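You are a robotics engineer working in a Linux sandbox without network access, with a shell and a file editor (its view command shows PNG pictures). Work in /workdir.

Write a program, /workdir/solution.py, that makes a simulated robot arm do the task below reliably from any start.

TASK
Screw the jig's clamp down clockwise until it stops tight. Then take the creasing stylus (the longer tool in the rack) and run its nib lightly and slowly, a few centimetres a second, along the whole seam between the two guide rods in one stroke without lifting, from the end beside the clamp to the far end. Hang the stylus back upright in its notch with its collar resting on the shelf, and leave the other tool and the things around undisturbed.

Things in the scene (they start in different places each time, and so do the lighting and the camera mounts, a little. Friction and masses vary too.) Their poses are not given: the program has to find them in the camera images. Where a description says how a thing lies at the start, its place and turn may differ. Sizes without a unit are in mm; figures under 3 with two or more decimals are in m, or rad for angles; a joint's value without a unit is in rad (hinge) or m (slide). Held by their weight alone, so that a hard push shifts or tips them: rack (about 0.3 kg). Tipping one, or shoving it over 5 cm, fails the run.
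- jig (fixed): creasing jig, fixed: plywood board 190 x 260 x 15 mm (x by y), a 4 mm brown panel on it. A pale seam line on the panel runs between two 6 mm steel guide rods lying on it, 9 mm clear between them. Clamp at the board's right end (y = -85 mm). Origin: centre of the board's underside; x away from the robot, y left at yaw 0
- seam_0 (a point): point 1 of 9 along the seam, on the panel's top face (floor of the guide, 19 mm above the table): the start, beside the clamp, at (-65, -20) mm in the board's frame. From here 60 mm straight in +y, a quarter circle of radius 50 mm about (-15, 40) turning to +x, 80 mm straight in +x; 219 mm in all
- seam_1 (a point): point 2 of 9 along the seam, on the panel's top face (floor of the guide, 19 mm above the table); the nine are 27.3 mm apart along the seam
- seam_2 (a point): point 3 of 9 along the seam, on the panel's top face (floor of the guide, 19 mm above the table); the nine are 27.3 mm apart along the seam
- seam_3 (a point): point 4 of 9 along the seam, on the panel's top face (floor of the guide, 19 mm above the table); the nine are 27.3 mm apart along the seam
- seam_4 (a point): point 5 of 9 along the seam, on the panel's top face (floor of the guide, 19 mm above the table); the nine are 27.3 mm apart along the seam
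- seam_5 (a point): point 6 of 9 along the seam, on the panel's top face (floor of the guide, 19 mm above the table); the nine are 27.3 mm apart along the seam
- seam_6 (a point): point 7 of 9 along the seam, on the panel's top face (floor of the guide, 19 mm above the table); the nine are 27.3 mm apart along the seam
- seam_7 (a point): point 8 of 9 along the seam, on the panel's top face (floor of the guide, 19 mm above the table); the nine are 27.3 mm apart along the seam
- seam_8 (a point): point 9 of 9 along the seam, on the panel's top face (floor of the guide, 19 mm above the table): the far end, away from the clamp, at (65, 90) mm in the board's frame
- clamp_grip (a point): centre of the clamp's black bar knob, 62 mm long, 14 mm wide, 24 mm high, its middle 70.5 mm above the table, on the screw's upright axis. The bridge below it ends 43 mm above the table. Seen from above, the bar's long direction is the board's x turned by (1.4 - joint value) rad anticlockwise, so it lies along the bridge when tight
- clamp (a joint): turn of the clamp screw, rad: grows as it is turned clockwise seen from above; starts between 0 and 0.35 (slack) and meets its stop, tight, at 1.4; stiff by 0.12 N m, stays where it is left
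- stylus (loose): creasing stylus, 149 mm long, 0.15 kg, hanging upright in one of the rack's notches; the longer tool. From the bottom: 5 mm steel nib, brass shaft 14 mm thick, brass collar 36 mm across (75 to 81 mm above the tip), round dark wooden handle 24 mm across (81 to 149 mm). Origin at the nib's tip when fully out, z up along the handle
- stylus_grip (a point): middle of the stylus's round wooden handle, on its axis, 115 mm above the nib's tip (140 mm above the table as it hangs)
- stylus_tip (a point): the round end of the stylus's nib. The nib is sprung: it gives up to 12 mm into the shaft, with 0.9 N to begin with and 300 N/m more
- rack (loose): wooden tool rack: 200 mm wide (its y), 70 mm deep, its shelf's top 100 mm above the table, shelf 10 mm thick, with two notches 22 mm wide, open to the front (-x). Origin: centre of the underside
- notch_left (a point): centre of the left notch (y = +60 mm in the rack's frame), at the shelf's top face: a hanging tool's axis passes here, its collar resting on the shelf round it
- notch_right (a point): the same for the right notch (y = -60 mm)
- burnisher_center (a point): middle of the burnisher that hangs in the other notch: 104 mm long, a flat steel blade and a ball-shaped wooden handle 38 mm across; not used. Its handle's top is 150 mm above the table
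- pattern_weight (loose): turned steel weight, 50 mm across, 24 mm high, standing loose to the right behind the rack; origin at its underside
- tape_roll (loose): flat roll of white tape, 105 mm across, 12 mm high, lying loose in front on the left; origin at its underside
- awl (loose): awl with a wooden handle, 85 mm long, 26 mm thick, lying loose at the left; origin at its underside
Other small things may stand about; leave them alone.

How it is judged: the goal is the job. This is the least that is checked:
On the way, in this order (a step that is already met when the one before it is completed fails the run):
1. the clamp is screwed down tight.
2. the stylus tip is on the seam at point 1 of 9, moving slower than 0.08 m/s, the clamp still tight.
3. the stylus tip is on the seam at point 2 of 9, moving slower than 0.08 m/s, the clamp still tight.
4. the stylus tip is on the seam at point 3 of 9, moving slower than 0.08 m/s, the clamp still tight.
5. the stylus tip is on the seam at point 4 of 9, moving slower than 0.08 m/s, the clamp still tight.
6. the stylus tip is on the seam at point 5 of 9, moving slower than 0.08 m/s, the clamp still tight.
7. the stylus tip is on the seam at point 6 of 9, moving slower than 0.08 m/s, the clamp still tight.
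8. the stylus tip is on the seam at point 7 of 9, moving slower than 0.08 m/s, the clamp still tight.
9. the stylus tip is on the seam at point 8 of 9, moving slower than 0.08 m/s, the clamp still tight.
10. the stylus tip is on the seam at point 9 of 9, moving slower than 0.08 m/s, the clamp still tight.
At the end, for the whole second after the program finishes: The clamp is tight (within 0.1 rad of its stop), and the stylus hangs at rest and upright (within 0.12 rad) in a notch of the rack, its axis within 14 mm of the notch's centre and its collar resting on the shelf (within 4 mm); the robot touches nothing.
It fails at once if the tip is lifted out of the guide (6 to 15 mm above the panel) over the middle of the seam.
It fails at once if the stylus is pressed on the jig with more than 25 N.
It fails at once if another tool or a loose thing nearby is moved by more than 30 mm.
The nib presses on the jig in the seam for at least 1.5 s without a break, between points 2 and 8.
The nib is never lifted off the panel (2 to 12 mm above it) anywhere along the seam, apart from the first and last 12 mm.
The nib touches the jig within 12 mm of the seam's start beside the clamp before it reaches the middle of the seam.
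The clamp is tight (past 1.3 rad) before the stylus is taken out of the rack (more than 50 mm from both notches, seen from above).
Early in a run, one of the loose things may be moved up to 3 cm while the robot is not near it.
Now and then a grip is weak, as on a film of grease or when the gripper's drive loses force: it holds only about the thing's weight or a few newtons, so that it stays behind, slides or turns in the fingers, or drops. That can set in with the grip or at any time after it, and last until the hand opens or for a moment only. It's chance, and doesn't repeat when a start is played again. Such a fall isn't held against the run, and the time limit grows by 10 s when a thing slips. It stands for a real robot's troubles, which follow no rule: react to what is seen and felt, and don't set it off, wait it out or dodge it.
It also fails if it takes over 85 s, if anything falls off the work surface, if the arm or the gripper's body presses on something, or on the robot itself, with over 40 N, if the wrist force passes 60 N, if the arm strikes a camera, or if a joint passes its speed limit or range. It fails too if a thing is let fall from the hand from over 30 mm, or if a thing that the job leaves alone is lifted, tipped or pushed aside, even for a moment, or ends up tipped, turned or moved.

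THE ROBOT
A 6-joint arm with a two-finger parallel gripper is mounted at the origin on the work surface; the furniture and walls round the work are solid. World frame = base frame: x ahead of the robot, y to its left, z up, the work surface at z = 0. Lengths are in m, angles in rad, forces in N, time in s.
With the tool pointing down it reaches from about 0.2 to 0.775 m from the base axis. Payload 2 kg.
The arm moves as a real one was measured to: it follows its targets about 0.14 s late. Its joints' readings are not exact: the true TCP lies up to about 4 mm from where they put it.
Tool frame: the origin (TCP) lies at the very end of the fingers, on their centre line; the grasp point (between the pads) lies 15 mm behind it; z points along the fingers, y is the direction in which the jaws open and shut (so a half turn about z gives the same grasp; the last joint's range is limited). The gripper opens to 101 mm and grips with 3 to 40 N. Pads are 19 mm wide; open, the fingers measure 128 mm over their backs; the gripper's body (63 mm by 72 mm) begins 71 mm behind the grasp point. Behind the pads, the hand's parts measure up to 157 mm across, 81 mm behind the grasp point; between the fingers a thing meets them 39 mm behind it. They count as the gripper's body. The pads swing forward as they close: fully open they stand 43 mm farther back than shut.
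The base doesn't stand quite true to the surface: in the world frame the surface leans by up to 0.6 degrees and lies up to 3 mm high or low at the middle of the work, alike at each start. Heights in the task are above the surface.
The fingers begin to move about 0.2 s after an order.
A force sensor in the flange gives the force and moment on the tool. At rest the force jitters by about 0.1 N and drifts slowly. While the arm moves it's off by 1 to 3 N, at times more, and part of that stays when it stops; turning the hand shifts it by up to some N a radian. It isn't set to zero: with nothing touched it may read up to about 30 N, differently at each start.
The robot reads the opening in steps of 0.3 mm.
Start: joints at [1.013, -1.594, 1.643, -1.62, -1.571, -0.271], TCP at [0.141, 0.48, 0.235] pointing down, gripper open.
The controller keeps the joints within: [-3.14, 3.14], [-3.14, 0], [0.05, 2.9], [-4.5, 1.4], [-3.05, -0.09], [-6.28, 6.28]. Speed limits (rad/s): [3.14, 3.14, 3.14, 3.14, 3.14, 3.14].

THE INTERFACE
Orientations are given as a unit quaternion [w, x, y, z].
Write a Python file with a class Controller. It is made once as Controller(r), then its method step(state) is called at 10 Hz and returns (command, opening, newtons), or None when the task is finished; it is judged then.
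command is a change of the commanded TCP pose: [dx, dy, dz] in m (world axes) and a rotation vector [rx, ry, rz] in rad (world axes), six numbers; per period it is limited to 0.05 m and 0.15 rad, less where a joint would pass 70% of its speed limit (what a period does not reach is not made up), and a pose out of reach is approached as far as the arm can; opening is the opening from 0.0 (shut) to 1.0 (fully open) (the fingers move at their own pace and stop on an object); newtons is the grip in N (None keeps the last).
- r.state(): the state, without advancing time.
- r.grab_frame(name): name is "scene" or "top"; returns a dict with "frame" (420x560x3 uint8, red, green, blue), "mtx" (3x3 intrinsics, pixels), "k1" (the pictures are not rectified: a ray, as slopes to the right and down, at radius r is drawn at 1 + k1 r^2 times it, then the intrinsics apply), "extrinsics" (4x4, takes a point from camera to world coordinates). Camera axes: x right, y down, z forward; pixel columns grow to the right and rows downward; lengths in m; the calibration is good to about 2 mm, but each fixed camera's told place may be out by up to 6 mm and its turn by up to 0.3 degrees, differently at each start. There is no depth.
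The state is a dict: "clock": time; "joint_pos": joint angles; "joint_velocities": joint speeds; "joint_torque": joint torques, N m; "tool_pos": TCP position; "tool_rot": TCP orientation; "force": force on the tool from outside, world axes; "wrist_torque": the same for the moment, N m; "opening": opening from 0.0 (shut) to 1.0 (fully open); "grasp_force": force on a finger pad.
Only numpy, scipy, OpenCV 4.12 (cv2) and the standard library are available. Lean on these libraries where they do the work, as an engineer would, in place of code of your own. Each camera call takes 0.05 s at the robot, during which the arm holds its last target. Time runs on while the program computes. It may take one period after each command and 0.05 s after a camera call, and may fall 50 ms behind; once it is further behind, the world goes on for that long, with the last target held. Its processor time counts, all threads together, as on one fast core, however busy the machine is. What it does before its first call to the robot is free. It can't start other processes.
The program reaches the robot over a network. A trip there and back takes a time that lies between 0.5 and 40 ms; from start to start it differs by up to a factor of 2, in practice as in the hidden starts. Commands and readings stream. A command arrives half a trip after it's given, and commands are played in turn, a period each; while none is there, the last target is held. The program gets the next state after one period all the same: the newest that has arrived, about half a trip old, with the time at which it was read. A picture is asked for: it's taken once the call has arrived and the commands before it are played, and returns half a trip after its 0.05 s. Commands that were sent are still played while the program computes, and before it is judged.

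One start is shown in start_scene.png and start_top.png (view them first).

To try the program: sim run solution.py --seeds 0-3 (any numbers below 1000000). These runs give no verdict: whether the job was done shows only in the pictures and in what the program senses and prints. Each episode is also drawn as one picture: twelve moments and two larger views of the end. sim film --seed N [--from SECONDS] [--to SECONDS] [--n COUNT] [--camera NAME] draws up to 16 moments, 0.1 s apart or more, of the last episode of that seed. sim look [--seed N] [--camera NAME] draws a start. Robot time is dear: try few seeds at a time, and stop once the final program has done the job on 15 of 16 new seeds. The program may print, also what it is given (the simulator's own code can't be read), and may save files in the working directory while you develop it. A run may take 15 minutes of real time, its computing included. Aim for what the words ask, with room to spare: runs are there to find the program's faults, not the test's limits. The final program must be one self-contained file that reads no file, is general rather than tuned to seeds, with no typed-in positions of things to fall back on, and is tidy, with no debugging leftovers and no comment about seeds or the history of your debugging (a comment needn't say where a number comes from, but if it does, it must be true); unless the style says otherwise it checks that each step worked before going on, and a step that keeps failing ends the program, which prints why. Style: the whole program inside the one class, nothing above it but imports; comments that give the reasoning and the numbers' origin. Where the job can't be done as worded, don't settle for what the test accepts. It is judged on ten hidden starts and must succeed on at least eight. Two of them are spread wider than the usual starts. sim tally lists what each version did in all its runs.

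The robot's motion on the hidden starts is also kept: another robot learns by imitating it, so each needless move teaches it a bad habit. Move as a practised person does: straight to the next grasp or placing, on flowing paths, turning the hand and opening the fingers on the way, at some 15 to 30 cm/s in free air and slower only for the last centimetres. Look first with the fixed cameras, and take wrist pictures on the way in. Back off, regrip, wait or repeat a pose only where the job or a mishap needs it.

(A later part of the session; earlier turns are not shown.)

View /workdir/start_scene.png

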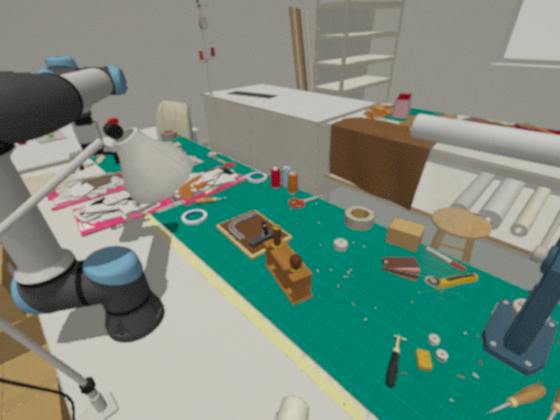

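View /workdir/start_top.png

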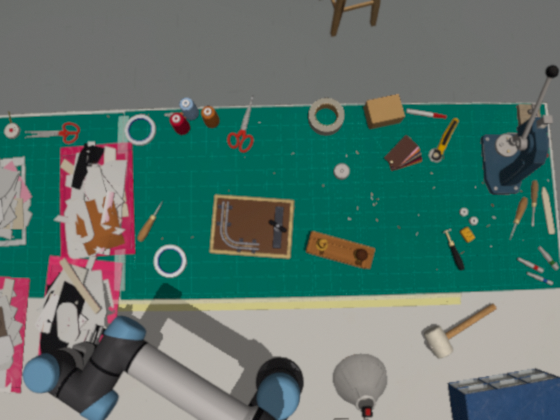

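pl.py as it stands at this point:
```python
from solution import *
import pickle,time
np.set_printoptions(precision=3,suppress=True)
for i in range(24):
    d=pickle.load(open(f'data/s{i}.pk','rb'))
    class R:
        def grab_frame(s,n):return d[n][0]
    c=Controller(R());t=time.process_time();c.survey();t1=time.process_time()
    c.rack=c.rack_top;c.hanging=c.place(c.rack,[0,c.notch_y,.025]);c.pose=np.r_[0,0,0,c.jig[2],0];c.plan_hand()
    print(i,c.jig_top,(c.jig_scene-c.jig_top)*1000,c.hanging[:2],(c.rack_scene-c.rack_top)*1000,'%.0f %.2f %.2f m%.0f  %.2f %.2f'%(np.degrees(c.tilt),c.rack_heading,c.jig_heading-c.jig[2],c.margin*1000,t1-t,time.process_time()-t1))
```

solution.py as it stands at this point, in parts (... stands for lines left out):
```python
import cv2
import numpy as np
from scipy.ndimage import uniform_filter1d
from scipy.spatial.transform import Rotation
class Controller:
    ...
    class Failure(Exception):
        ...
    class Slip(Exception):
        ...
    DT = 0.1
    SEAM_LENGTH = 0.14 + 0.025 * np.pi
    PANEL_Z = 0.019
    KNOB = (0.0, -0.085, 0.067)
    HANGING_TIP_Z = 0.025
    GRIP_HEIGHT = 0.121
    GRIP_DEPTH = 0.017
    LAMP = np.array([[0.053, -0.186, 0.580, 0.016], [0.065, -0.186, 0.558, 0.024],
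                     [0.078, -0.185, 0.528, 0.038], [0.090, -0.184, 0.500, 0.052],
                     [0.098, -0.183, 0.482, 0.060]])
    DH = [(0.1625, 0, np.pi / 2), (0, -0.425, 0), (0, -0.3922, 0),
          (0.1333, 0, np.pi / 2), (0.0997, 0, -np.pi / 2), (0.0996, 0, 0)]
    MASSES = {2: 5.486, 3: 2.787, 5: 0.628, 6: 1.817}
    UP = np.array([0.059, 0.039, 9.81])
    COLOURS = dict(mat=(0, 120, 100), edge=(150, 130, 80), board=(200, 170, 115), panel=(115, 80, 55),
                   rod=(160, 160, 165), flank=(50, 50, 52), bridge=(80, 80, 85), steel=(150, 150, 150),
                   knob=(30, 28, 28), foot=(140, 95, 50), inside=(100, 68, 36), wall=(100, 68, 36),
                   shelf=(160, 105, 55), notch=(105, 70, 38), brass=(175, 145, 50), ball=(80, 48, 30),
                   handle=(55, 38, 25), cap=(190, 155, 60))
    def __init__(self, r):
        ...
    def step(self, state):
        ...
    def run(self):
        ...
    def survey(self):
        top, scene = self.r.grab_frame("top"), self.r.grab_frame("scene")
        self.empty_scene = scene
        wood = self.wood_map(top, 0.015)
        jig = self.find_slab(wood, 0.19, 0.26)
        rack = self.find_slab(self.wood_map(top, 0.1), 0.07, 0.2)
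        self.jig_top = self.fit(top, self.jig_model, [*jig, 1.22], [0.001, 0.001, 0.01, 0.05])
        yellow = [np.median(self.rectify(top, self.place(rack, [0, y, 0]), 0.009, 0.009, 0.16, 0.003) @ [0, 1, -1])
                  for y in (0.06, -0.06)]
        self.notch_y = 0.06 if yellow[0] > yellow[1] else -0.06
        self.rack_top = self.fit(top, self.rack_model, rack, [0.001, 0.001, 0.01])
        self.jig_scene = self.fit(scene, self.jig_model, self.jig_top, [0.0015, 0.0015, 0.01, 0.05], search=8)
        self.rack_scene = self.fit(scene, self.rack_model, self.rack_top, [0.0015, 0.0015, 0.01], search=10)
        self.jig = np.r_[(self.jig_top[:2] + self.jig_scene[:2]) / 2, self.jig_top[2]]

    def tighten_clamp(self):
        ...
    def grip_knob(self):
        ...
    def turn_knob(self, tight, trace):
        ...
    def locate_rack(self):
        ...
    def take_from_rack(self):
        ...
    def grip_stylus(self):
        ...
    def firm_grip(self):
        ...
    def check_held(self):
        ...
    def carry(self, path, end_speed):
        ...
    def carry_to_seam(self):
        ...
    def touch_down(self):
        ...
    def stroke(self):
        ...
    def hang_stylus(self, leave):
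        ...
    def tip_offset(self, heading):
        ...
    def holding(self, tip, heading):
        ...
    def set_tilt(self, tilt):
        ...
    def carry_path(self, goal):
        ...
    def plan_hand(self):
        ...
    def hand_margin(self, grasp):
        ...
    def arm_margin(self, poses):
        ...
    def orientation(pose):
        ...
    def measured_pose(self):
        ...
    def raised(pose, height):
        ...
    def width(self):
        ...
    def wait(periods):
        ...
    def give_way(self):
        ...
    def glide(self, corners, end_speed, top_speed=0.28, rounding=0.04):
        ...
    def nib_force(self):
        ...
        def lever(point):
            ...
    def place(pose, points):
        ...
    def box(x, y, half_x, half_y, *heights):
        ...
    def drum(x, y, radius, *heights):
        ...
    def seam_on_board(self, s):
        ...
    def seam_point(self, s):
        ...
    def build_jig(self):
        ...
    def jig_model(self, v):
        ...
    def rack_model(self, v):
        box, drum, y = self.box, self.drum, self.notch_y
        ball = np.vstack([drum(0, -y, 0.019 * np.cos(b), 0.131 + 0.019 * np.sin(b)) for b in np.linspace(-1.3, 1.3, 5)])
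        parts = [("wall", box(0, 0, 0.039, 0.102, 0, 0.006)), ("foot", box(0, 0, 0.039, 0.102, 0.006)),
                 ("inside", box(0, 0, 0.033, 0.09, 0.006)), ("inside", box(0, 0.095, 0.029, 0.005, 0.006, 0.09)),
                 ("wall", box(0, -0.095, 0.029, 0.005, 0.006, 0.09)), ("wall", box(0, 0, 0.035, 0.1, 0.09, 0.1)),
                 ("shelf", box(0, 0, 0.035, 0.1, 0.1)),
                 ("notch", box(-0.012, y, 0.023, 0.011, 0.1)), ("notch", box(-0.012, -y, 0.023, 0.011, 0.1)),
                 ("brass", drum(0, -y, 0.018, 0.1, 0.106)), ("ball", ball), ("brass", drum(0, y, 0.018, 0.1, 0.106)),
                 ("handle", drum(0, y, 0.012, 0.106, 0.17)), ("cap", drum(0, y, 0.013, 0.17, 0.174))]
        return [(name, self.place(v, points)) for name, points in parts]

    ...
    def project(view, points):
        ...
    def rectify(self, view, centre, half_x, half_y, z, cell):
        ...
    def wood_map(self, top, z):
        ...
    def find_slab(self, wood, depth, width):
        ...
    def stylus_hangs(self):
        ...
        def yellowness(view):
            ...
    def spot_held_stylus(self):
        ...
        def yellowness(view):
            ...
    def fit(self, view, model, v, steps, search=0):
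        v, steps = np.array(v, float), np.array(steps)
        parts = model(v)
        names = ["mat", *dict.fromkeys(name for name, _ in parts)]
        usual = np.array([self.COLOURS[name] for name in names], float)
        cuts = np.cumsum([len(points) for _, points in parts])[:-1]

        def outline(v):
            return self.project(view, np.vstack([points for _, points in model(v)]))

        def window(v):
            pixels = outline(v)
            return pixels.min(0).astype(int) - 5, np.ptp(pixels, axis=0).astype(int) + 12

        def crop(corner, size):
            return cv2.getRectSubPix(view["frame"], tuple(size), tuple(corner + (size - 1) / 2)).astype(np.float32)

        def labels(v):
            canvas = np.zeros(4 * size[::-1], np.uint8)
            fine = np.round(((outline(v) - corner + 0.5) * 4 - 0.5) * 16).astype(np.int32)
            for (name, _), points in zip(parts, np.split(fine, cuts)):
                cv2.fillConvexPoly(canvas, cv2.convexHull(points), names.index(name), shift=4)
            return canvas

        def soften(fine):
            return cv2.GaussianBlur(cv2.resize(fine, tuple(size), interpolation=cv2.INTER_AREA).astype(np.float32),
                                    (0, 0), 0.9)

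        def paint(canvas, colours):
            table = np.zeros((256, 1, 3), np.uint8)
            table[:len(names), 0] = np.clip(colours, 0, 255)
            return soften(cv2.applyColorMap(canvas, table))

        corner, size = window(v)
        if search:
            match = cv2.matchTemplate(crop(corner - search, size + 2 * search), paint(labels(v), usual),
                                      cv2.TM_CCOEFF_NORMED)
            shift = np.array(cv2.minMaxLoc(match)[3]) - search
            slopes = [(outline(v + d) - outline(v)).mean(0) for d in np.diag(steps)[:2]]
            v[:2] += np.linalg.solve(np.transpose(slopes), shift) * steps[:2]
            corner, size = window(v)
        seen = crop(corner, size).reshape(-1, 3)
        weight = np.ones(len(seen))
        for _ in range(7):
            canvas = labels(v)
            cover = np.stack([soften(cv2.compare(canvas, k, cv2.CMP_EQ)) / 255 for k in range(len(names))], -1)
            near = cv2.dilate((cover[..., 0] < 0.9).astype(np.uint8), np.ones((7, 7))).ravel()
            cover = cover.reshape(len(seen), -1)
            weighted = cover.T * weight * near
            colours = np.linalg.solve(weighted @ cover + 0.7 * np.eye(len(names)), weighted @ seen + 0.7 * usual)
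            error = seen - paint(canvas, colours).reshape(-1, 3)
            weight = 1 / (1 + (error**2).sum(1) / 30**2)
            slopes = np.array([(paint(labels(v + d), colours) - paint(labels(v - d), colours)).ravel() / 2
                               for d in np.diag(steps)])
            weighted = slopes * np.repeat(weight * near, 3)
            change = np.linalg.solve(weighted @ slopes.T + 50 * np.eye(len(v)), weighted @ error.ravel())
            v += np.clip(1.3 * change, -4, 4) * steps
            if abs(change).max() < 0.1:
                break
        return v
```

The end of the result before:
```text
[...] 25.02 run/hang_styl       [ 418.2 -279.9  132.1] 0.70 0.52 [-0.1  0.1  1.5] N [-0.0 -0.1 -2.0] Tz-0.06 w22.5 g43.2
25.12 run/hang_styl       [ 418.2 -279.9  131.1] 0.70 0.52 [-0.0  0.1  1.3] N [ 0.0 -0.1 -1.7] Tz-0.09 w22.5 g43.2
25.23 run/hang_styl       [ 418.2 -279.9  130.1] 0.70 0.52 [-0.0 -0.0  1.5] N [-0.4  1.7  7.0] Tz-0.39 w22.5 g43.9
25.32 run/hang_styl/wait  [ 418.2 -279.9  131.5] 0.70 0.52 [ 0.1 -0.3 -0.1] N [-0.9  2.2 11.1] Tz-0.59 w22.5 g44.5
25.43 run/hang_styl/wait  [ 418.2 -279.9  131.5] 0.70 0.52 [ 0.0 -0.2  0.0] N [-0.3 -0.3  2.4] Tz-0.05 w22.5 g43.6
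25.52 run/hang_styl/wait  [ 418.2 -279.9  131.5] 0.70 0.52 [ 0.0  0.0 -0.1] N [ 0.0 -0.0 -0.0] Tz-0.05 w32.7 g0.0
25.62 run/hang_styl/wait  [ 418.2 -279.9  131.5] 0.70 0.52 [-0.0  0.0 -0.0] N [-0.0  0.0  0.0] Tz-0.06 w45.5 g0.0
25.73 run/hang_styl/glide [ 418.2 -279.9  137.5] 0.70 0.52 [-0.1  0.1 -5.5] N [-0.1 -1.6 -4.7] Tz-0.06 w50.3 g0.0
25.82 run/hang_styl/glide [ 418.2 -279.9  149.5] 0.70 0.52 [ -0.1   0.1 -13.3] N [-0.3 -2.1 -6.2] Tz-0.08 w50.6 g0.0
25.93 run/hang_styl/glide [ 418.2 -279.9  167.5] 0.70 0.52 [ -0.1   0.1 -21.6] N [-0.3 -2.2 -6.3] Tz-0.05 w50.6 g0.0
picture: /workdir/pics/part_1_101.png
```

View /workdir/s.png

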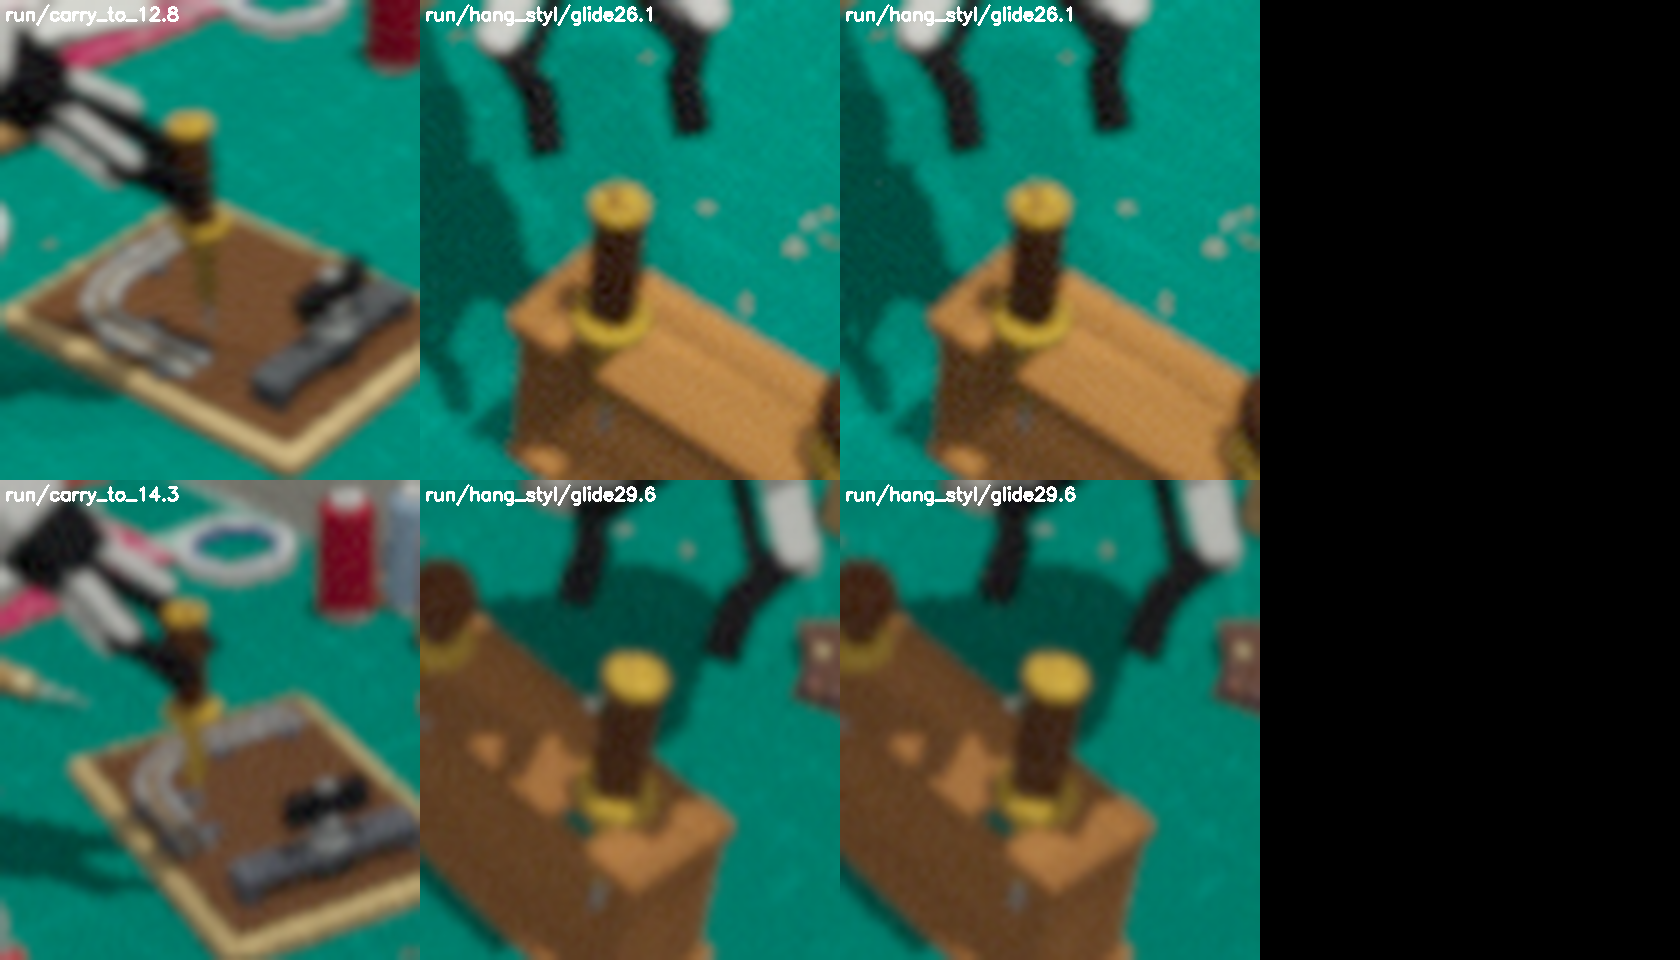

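```bash
cd /workdir; cat > rk.py <<'E'
from solution import *
import pickle,glob,time,sys
np.set_printoptions(precision=1,suppress=True,linewidth=200)
o=[]
for f in sorted(glob.glob('logs/*')):
    L,F,A=pickle.load(open(f,'rb'))
    class R:
        def grab_frame(s,n):return [x for x in F if x[1]==n][0][2]
    c=Controller(R());c.survey();top=R().grab_frame('top');r0=c.find_slab(c.wood_map(top,.1),.07,.2)
    ht=c.place(c.rack_top,[0,c.notch_y,0])[:2]+A['jig'][:2]-c.jig_top[:2];hs=c.place(c.rack_scene,[0,c.notch_y,0])[:2]+A['jig'][:2]-c.jig_scene[:2];h=np.array([np.cos(A['rack_heading']),np.sin(A['rack_heading'])])
    print(f,(c.rack_top-r0)*1000,'top-used',(ht-A['hanging'][:2])@h*1000,'scene-used',(hs-A['hanging'][:2])@h*1000,(hs-ht)*1000)
    u=c.project(top,np.r_[c.rack_top[:2],.1]);im=cv2.resize(cv2.getRectSubPix(top['frame'],(91,51),tuple(u)),None,fx=7,fy=7,interpolation=cv2.INTER_CUBIC)[...,::-1].copy()
    for n,p in c.rack_model(c.rack_top):
        if n in('shelf','cap','ball','foot'):cv2.polylines(im,[cv2.convexHull(((c.project(top,p)-u+[45.5,25.5])*7).astype(np.int32))],True,(255,255,255))
    o.append(im)
cv2.imwrite('s.png',np.vstack([np.hstack(o[k:k+2]) for k in range(0,8,2)]))
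E
OMP_NUM_THREADS=1 python3 rk.py
```

View /workdir/s.png

```text
logs/1799214803_5869.pk [ 0.  -2.9 -8.1] top-used 0.0 scene-used 1.9918936758654748 [2.1 1.2]
logs/1799214804_4979.pk [ -0.3  -5.5 -20.3] top-used 0.0 scene-used -5.181693168124348 [ 4.  -8.7]
logs/1799214804_4988.pk [  0.2  -3.5 -16.7] top-used 0.0 scene-used 4.592500114688905 [3.7 3.1]
logs/1799214804_5540.pk [  2.8  -1.3 -25.8] top-used -5.3785443971423864e-14 scene-used 1.2870975765969366 [0.9 1.8]
logs/1799214833_5667.pk [  2.2   0.2 -20.9] top-used 0.0 scene-used 4.094205508074587 [3.  4.9]
logs/1799214834_6094.pk [  2.9  -3.7 -26.1] top-used -4.53512162139799e-14 scene-used 1.6012733901218725 [ 7.3 -1.5]
logs/1799214836_5851.pk [  1.9  -2.2 -10.5] top-used -6.751912256881364e-14 scene-used 3.4694617085082666 [ 4.3 -2.7]
logs/1799214845_5117.pk [ -0.1  -5.6 -18.9] top-used 0.0 scene-used 5.298524796242154 [3.9 3.6]
```

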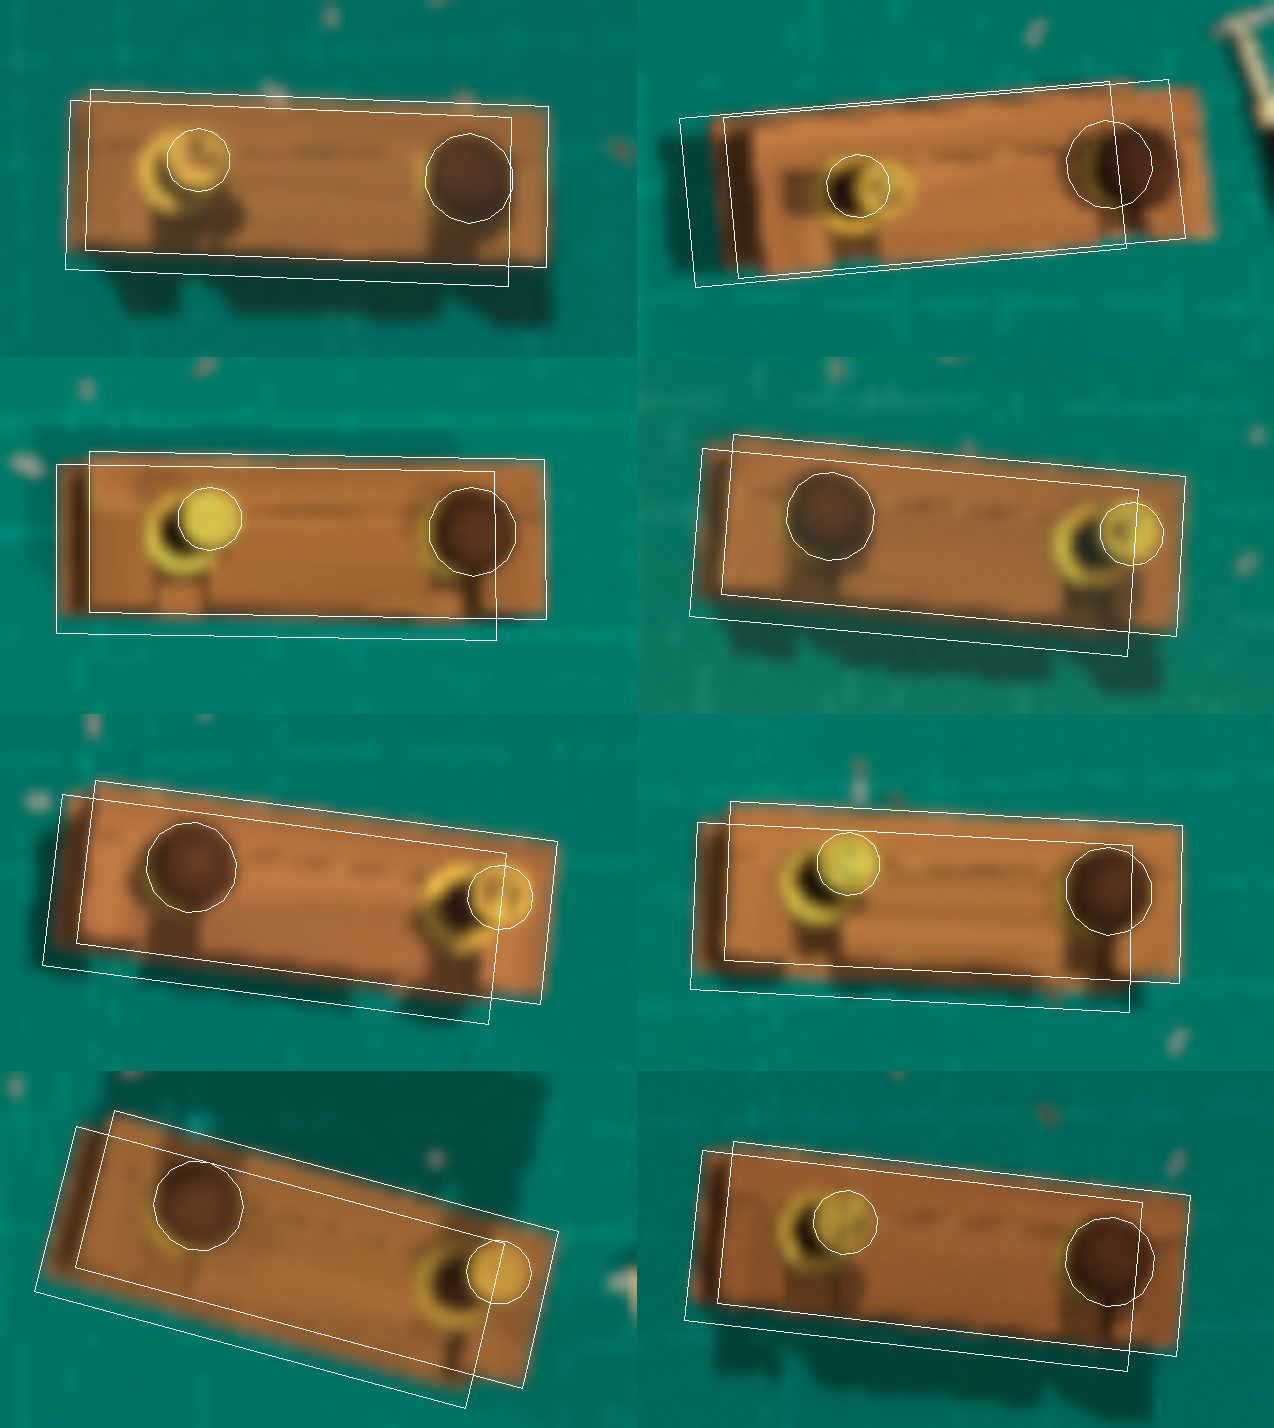

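```bash
cd /workdir; python3 - <<'E'
s=open('solution.py').read()
s=s.replace("0.039, 0.102","0.035, 0.1").replace('box(0, 0, 0.033, 0.09, 0.006)','box(0, 0, 0.031, 0.09, 0.006)')
s=s.replace('''        def crop(corner, size):
            return cv2.getRectSubPix(view["frame"], tuple(size), tuple(corner + (size - 1) / 2)).astype(np.float32)
''','''        shade = np.array([0, 0.77, 0.64], np.float32)
        unshade = np.eye(3, dtype=np.float32) - 0.8 * np.outer(shade, shade)

        def crop(corner, size):
            return cv2.getRectSubPix(view["frame"], tuple(size), tuple(corner + (size - 1) / 2), patchType=cv2.CV_32F)
''')
s=s.replace("cv2.matchTemplate(crop(corner - search, size + 2 * search), paint(labels(v), usual),","cv2.matchTemplate(crop(corner - search, size + 2 * search) @ unshade, paint(labels(v), usual),")
s=s.replace("return soften(cv2.applyColorMap(canvas, table))","return soften(cv2.applyColorMap(canvas, table)) @ unshade")
s=s.replace("error = seen - paint","error = seen @ unshade - paint")
s=s.replace("self.rack_top = self.fit(top, self.rack_model, rack, [0.001, 0.001, 0.01])","self.rack_top = self.fit(top, self.rack_model, rack, [0.001, 0.001, 0.01], search=6)")
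open('solution.py','w').write(s)
E
cat > rk2.py <<'E'
from solution import *
import pickle,glob,time,sys
np.set_printoptions(precision=1,suppress=True,linewidth=200)
O=[]
for f in sorted(glob.glob('logs/*')+glob.glob('old/*_*')):
    L,F,A=pickle.load(open(f,'rb'))
    if not F:continue
    class R:
        v=None
        def grab_frame(s,n):return s.v or [x for x in F if x[1]==n][0][2]
    c=Controller(R());c.survey()
    ht=c.place(c.rack_top,[0,c.notch_y,0])[:2]+A['jig'][:2]-c.jig_top[:2];hs=c.place(c.rack_scene,[0,c.notch_y,0])[:2]+A['jig'][:2]-c.jig_scene[:2];h=np.array([np.cos(A['rack_heading']),np.sin(A['rack_heading'])])
    tag,n,v,st,pose,at=F[3];c.r.v=v;c.pose=pose;c.grip=at['grip'];c.jig=A['jig'];r=c.spot_held_stylus()
    e=[(ht-A['hanging'][:2])@h-r[2],(hs-A['hanging'][:2])@h-r[2],*(hs-ht),r[3],(c.jig_scene-c.jig_top)[2],(c.rack_scene-c.rack_top)[2]];O.append(e)
    print(f[-8:],'%.0f'%np.degrees(A['tilt']),h,np.array(e)*1000)
print(np.mean(O,0)*1000,np.std(O,0)*1000)
E
OMP_NUM_THREADS=1 python3 rk2.py;OMP_NUM_THREADS=1 python3 pl.py | cut -c1-130
```

```text
_5869.pk 10 [ 1. -0.] [ 0.2  2.2  2.1  1.   8.4  0.2 -6.5]
_4979.pk 50 [0.5 0.8] [ 5.2 11.4  4.   4.8 11.3  7.6  5. ]
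_4988.pk 30 [0.5 0.8] [ 2.1  8.5  5.3  4.3 12.8  4.7 -0. ]
_5540.pk 50 [1.  0.2] [ 2.7  4.4  1.4  1.5 11.4 -0.9  1.4]
_5667.pk 50 [1.  0.2] [  3.9   8.8   3.8   5.    9.1   3.2 -14.5]
_6094.pk 20 [0.4 0.9] [ 0.2  1.4  7.2 -2.   9.6 12.2  6.6]
_5851.pk 50 [1.  0.2] [ 2.4  7.5  6.  -2.9  9.7 13.2  2.6]
_5117.pk 30 [0.8 0.6] [ 1.6  7.2  4.4  3.5  9.4  3.  -4.5]
_4867.pk 40 [0.8 0.6] [ 2.5 10.1  6.1  4.5  8.3  4.3  1.9]
_5194.pk 20 [0.7 0.8] [ 1.7  2.9  4.2 -2.1 10.6  1.6 -7.5]
_5441.pk 0 [ 0.8 -0.5] [ 1.6  5.   3.5 -0.8  5.2  0.  -5.5]
_5395.pk 60 [0.5 0.8] [ 4.5 11.2  9.6  1.8 12.2 11.4 -1.7]
[ 2.4  6.7  4.8  1.5  9.8  5.  -1.9] [1.5 3.3 2.2 2.8 2.  4.7 5.8]
0 [0.592 0.132 0.166 1.231] [   8.245   -6.73     1.201 -118.067] [ 0.393 -0.182] [ 8.57  -6.381 -8.601] 20 0.25 -0.79 m1  0.32 0.
1 [ 0.53   0.061 -0.294  1.223] [-0.386  3.556 -1.41  14.454] [ 0.442 -0.293] [ 2.415  3.92  -8.374] 30 0.85 2.36 m4  0.32 0.03
2 [0.487 0.114 0.051 1.173] [ -1.278   5.281   5.832 -65.408] [ 0.556 -0.455] [ 4.481 10.245  8.35 ] 40 0.70 2.36 m3  0.33 0.04
3 [ 0.531  0.073 -0.245  1.164] [-7.077  4.526  3.684 19.18 ] [ 0.538 -0.271] [-4.574  4.925 -8.138] 20 1.15 2.36 m1  0.31 0.02
4 [ 0.579  0.019 -0.256  1.031] [ 3.457  2.473 10.669 35.5  ] [ 0.621 -0.244] [9.88  0.666 0.867] 10 1.15 2.36 m1  0.38 0.01
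5 [ 0.539  0.185 -0.132  1.232] [ -0.318  -0.128  11.057 -56.947] [ 0.443 -0.394] [ 9.548  1.623 -1.571] 60 1.00 2.36 m-2  0.29 0.
6 [ 0.575  0.182 -0.072  1.291] [  3.812  10.307   6.683 -20.607] [ 0.511 -0.274] [ 7.054  9.966 -5.114] 20 1.15 2.36 m3  0.30 0.0
7 [0.52  0.15  0.173 1.279] [ -5.848   7.542   1.252 -83.413] [ 0.503 -0.262] [-2.013  5.272 -8.179] 20 0.85 -0.79 m0  0.30 0.02
8 [ 0.502  0.09  -0.162  1.119] [ -4.597  -0.085  -5.336 -23.345] [ 0.369 -0.303] [-4.42   3.268 -1.269] 50 0.70 2.36 m1  0.33 0.0
9 [0.518 0.118 0.172 1.187] [  6.424   3.362   7.076 -67.96 ] [ 0.43  -0.425] [13.556  5.463 -2.839] 60 0.25 2.36 m-4  0.31 0.09
10 [ 0.508 -0.025 -0.212  1.179] [  7.941   5.183   2.713 -68.843] [ 0.584 -0.253] [13.37   4.064 -2.374] 20 0.40 -0.79 m0  0.35 0
11 [ 0.505  0.051 -0.195  1.097] [ -1.009  -7.074   7.583 -47.192] [ 0.571 -0.343] [ 4.658 -4.443 -1.629] 30 0.55 -0.79 m1  0.34 0
12 [ 0.52   0.13  -0.281  1.197] [ 0.881 -3.161  1.307 -1.002] [ 0.396 -0.187] [ 4.874  1.413 -1.728] 20 0.25 -0.79 m0  0.33 0.02
13 [0.475 0.162 0.031 1.114] [ -3.979   1.81    3.685 -46.292] [ 0.495 -0.175] [ 0.189  2.912 -0.545] 10 -0.20 -0.79 m8  0.28 0.01
14 [0.544 0.14  0.22  1.113] [  4.154   5.185   1.067 -55.766] [ 0.625 -0.183] [ 7.455  4.296 -6.857] 0 -0.57 -0.79 m3  0.30 0.00
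15 [ 0.495  0.06  -0.271  1.35 ] [  4.733  -4.164  -2.574 -83.28 ] [ 0.413 -0.338] [  4.003  -4.221 -16.146] 50 1.00 2.36 m2  0.34
16 [ 0.527  0.164 -0.159  1.31 ] [  7.013   3.244   9.161 -35.794] [ 0.464 -0.324] [12.844  4.335 -0.731] 40 1.15 2.36 m4  0.34 0.
17 [ 0.593  0.042 -0.09   1.306] [  6.979   8.672  -0.57  -79.715] [ 0.59  -0.197] [  9.597  10.234 -12.238] 10 0.10 -0.79 m2  0.3
18 [ 0.587  0.194 -0.25   1.203] [ 3.239 -7.335 -4.043  3.398] [ 0.517 -0.154] [ 4.554 -8.098  0.71 ] 0 -1.04 -0.79 m6  0.36 0.00
19 [ 0.603  0.12  -0.261  1.252] [-12.853  -9.213   3.284 -40.732] [ 0.414 -0.156] [-6.766 -4.531 -1.969] 20 -0.20 -0.79 m3  0.34 
20 [0.595 0.14  0.017 1.392] [ 7.219  6.919 -0.115 31.251] [ 0.444 -0.385] [7.073 9.413 8.363] 60 0.40 2.36 m7  0.32 0.06
21 [ 0.559  0.03  -0.247  1.372] [   3.3      5.358    8.043 -128.879] [ 0.553 -0.333] [ 7.149  1.504 -5.959] 40 0.70 2.36 m10  0.
22 [0.608 0.037 0.089 1.348] [  -6.888   -0.927   -2.361 -110.105] [ 0.399 -0.174] [-2.402  3.038 -8.837] 20 0.10 -0.79 m2  0.31 0
23 [ 0.488  0.208 -0.237  1.151] [ -2.533   5.968   4.888 110.48 ] [ 0.56  -0.148] [3.032 6.068 0.781] 0 -1.02 -0.79 m13  0.31 0.0
```

```bash
cd /workdir; cat > mv.py <<'E'
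import pickle,glob,numpy as np,cv2
o=[]
for f in sorted(glob.glob('logs/*')+glob.glob('old/*_*')):
    L,F,A=pickle.load(open(f,'rb'))
    if not F:continue
    S=[x[2]['frame'][150:330,150:440].astype(np.float32) for x in F if x[1]=='scene'];S=[cv2.blur(s[...,0]/(s.sum(-1)+20),(2,2)) for s in(S[0],S[1],S[2])]
    o.append(np.hstack([np.clip(128+500*(S[1]-S[0]),0,255),np.clip(128+500*(S[2]-S[1]),0,255)]))
cv2.imwrite('s.png',np.vstack([np.hstack(o[k:k+3]) for k in range(0,12,3)]).astype(np.uint8))
E
python3 mv.py; cat > pk.py <<'E'
from solution import *
import pickle
c=Controller(None)
def peaks(wood,depth,width):
    x, y = np.meshgrid(*[np.arange(-45, 46) * 0.004] * 2);B=-9
    for yaw in np.arange(-0.9, 0.91, 0.06):
        o = np.maximum(abs(x * np.cos(yaw) + y * np.sin(yaw)) - depth / 2,abs(y * np.cos(yaw) - x * np.sin(yaw)) - width / 2)
        i,r=o<0,(o>0)&(o<.02);B=np.maximum(B,cv2.filter2D(wood,-1,(i/i.sum()-r/r.sum()).astype(np.float32),borderType=cv2.BORDER_CONSTANT))
    _,m,_,l=cv2.minMaxLoc(B);cv2.circle(B,l,25,-1,-1);_,m2,_,l2=cv2.minMaxLoc(B);return m,m2
O=[]
for i in range(24):
    t=pickle.load(open(f'data/s{i}.pk','rb'))['top'][0];o=[]
    for z,d,w in((.015,.19,.26),(.1,.07,.2)):
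        p=c.rectify(t,(.5,-.08),.32,.56,z,.004);o+=peaks(c.wood_map(t,z),d,w)+peaks(np.clip(((p[...,0]-p[...,2])/(p[...,0]+p[...,2]+10)+.1)/.25,0,1),d,w)
    O.append(o)
print(np.min(O,0).round(2),np.max(O,0).round(2))
E
python3 pk.py
```

View /workdir/s.png

```text
[0.84 0.37 0.81 0.34 0.71 0.53 0.76 0.54] [0.92 0.46 0.89 0.45 0.91 0.64 0.95 0.56]
```

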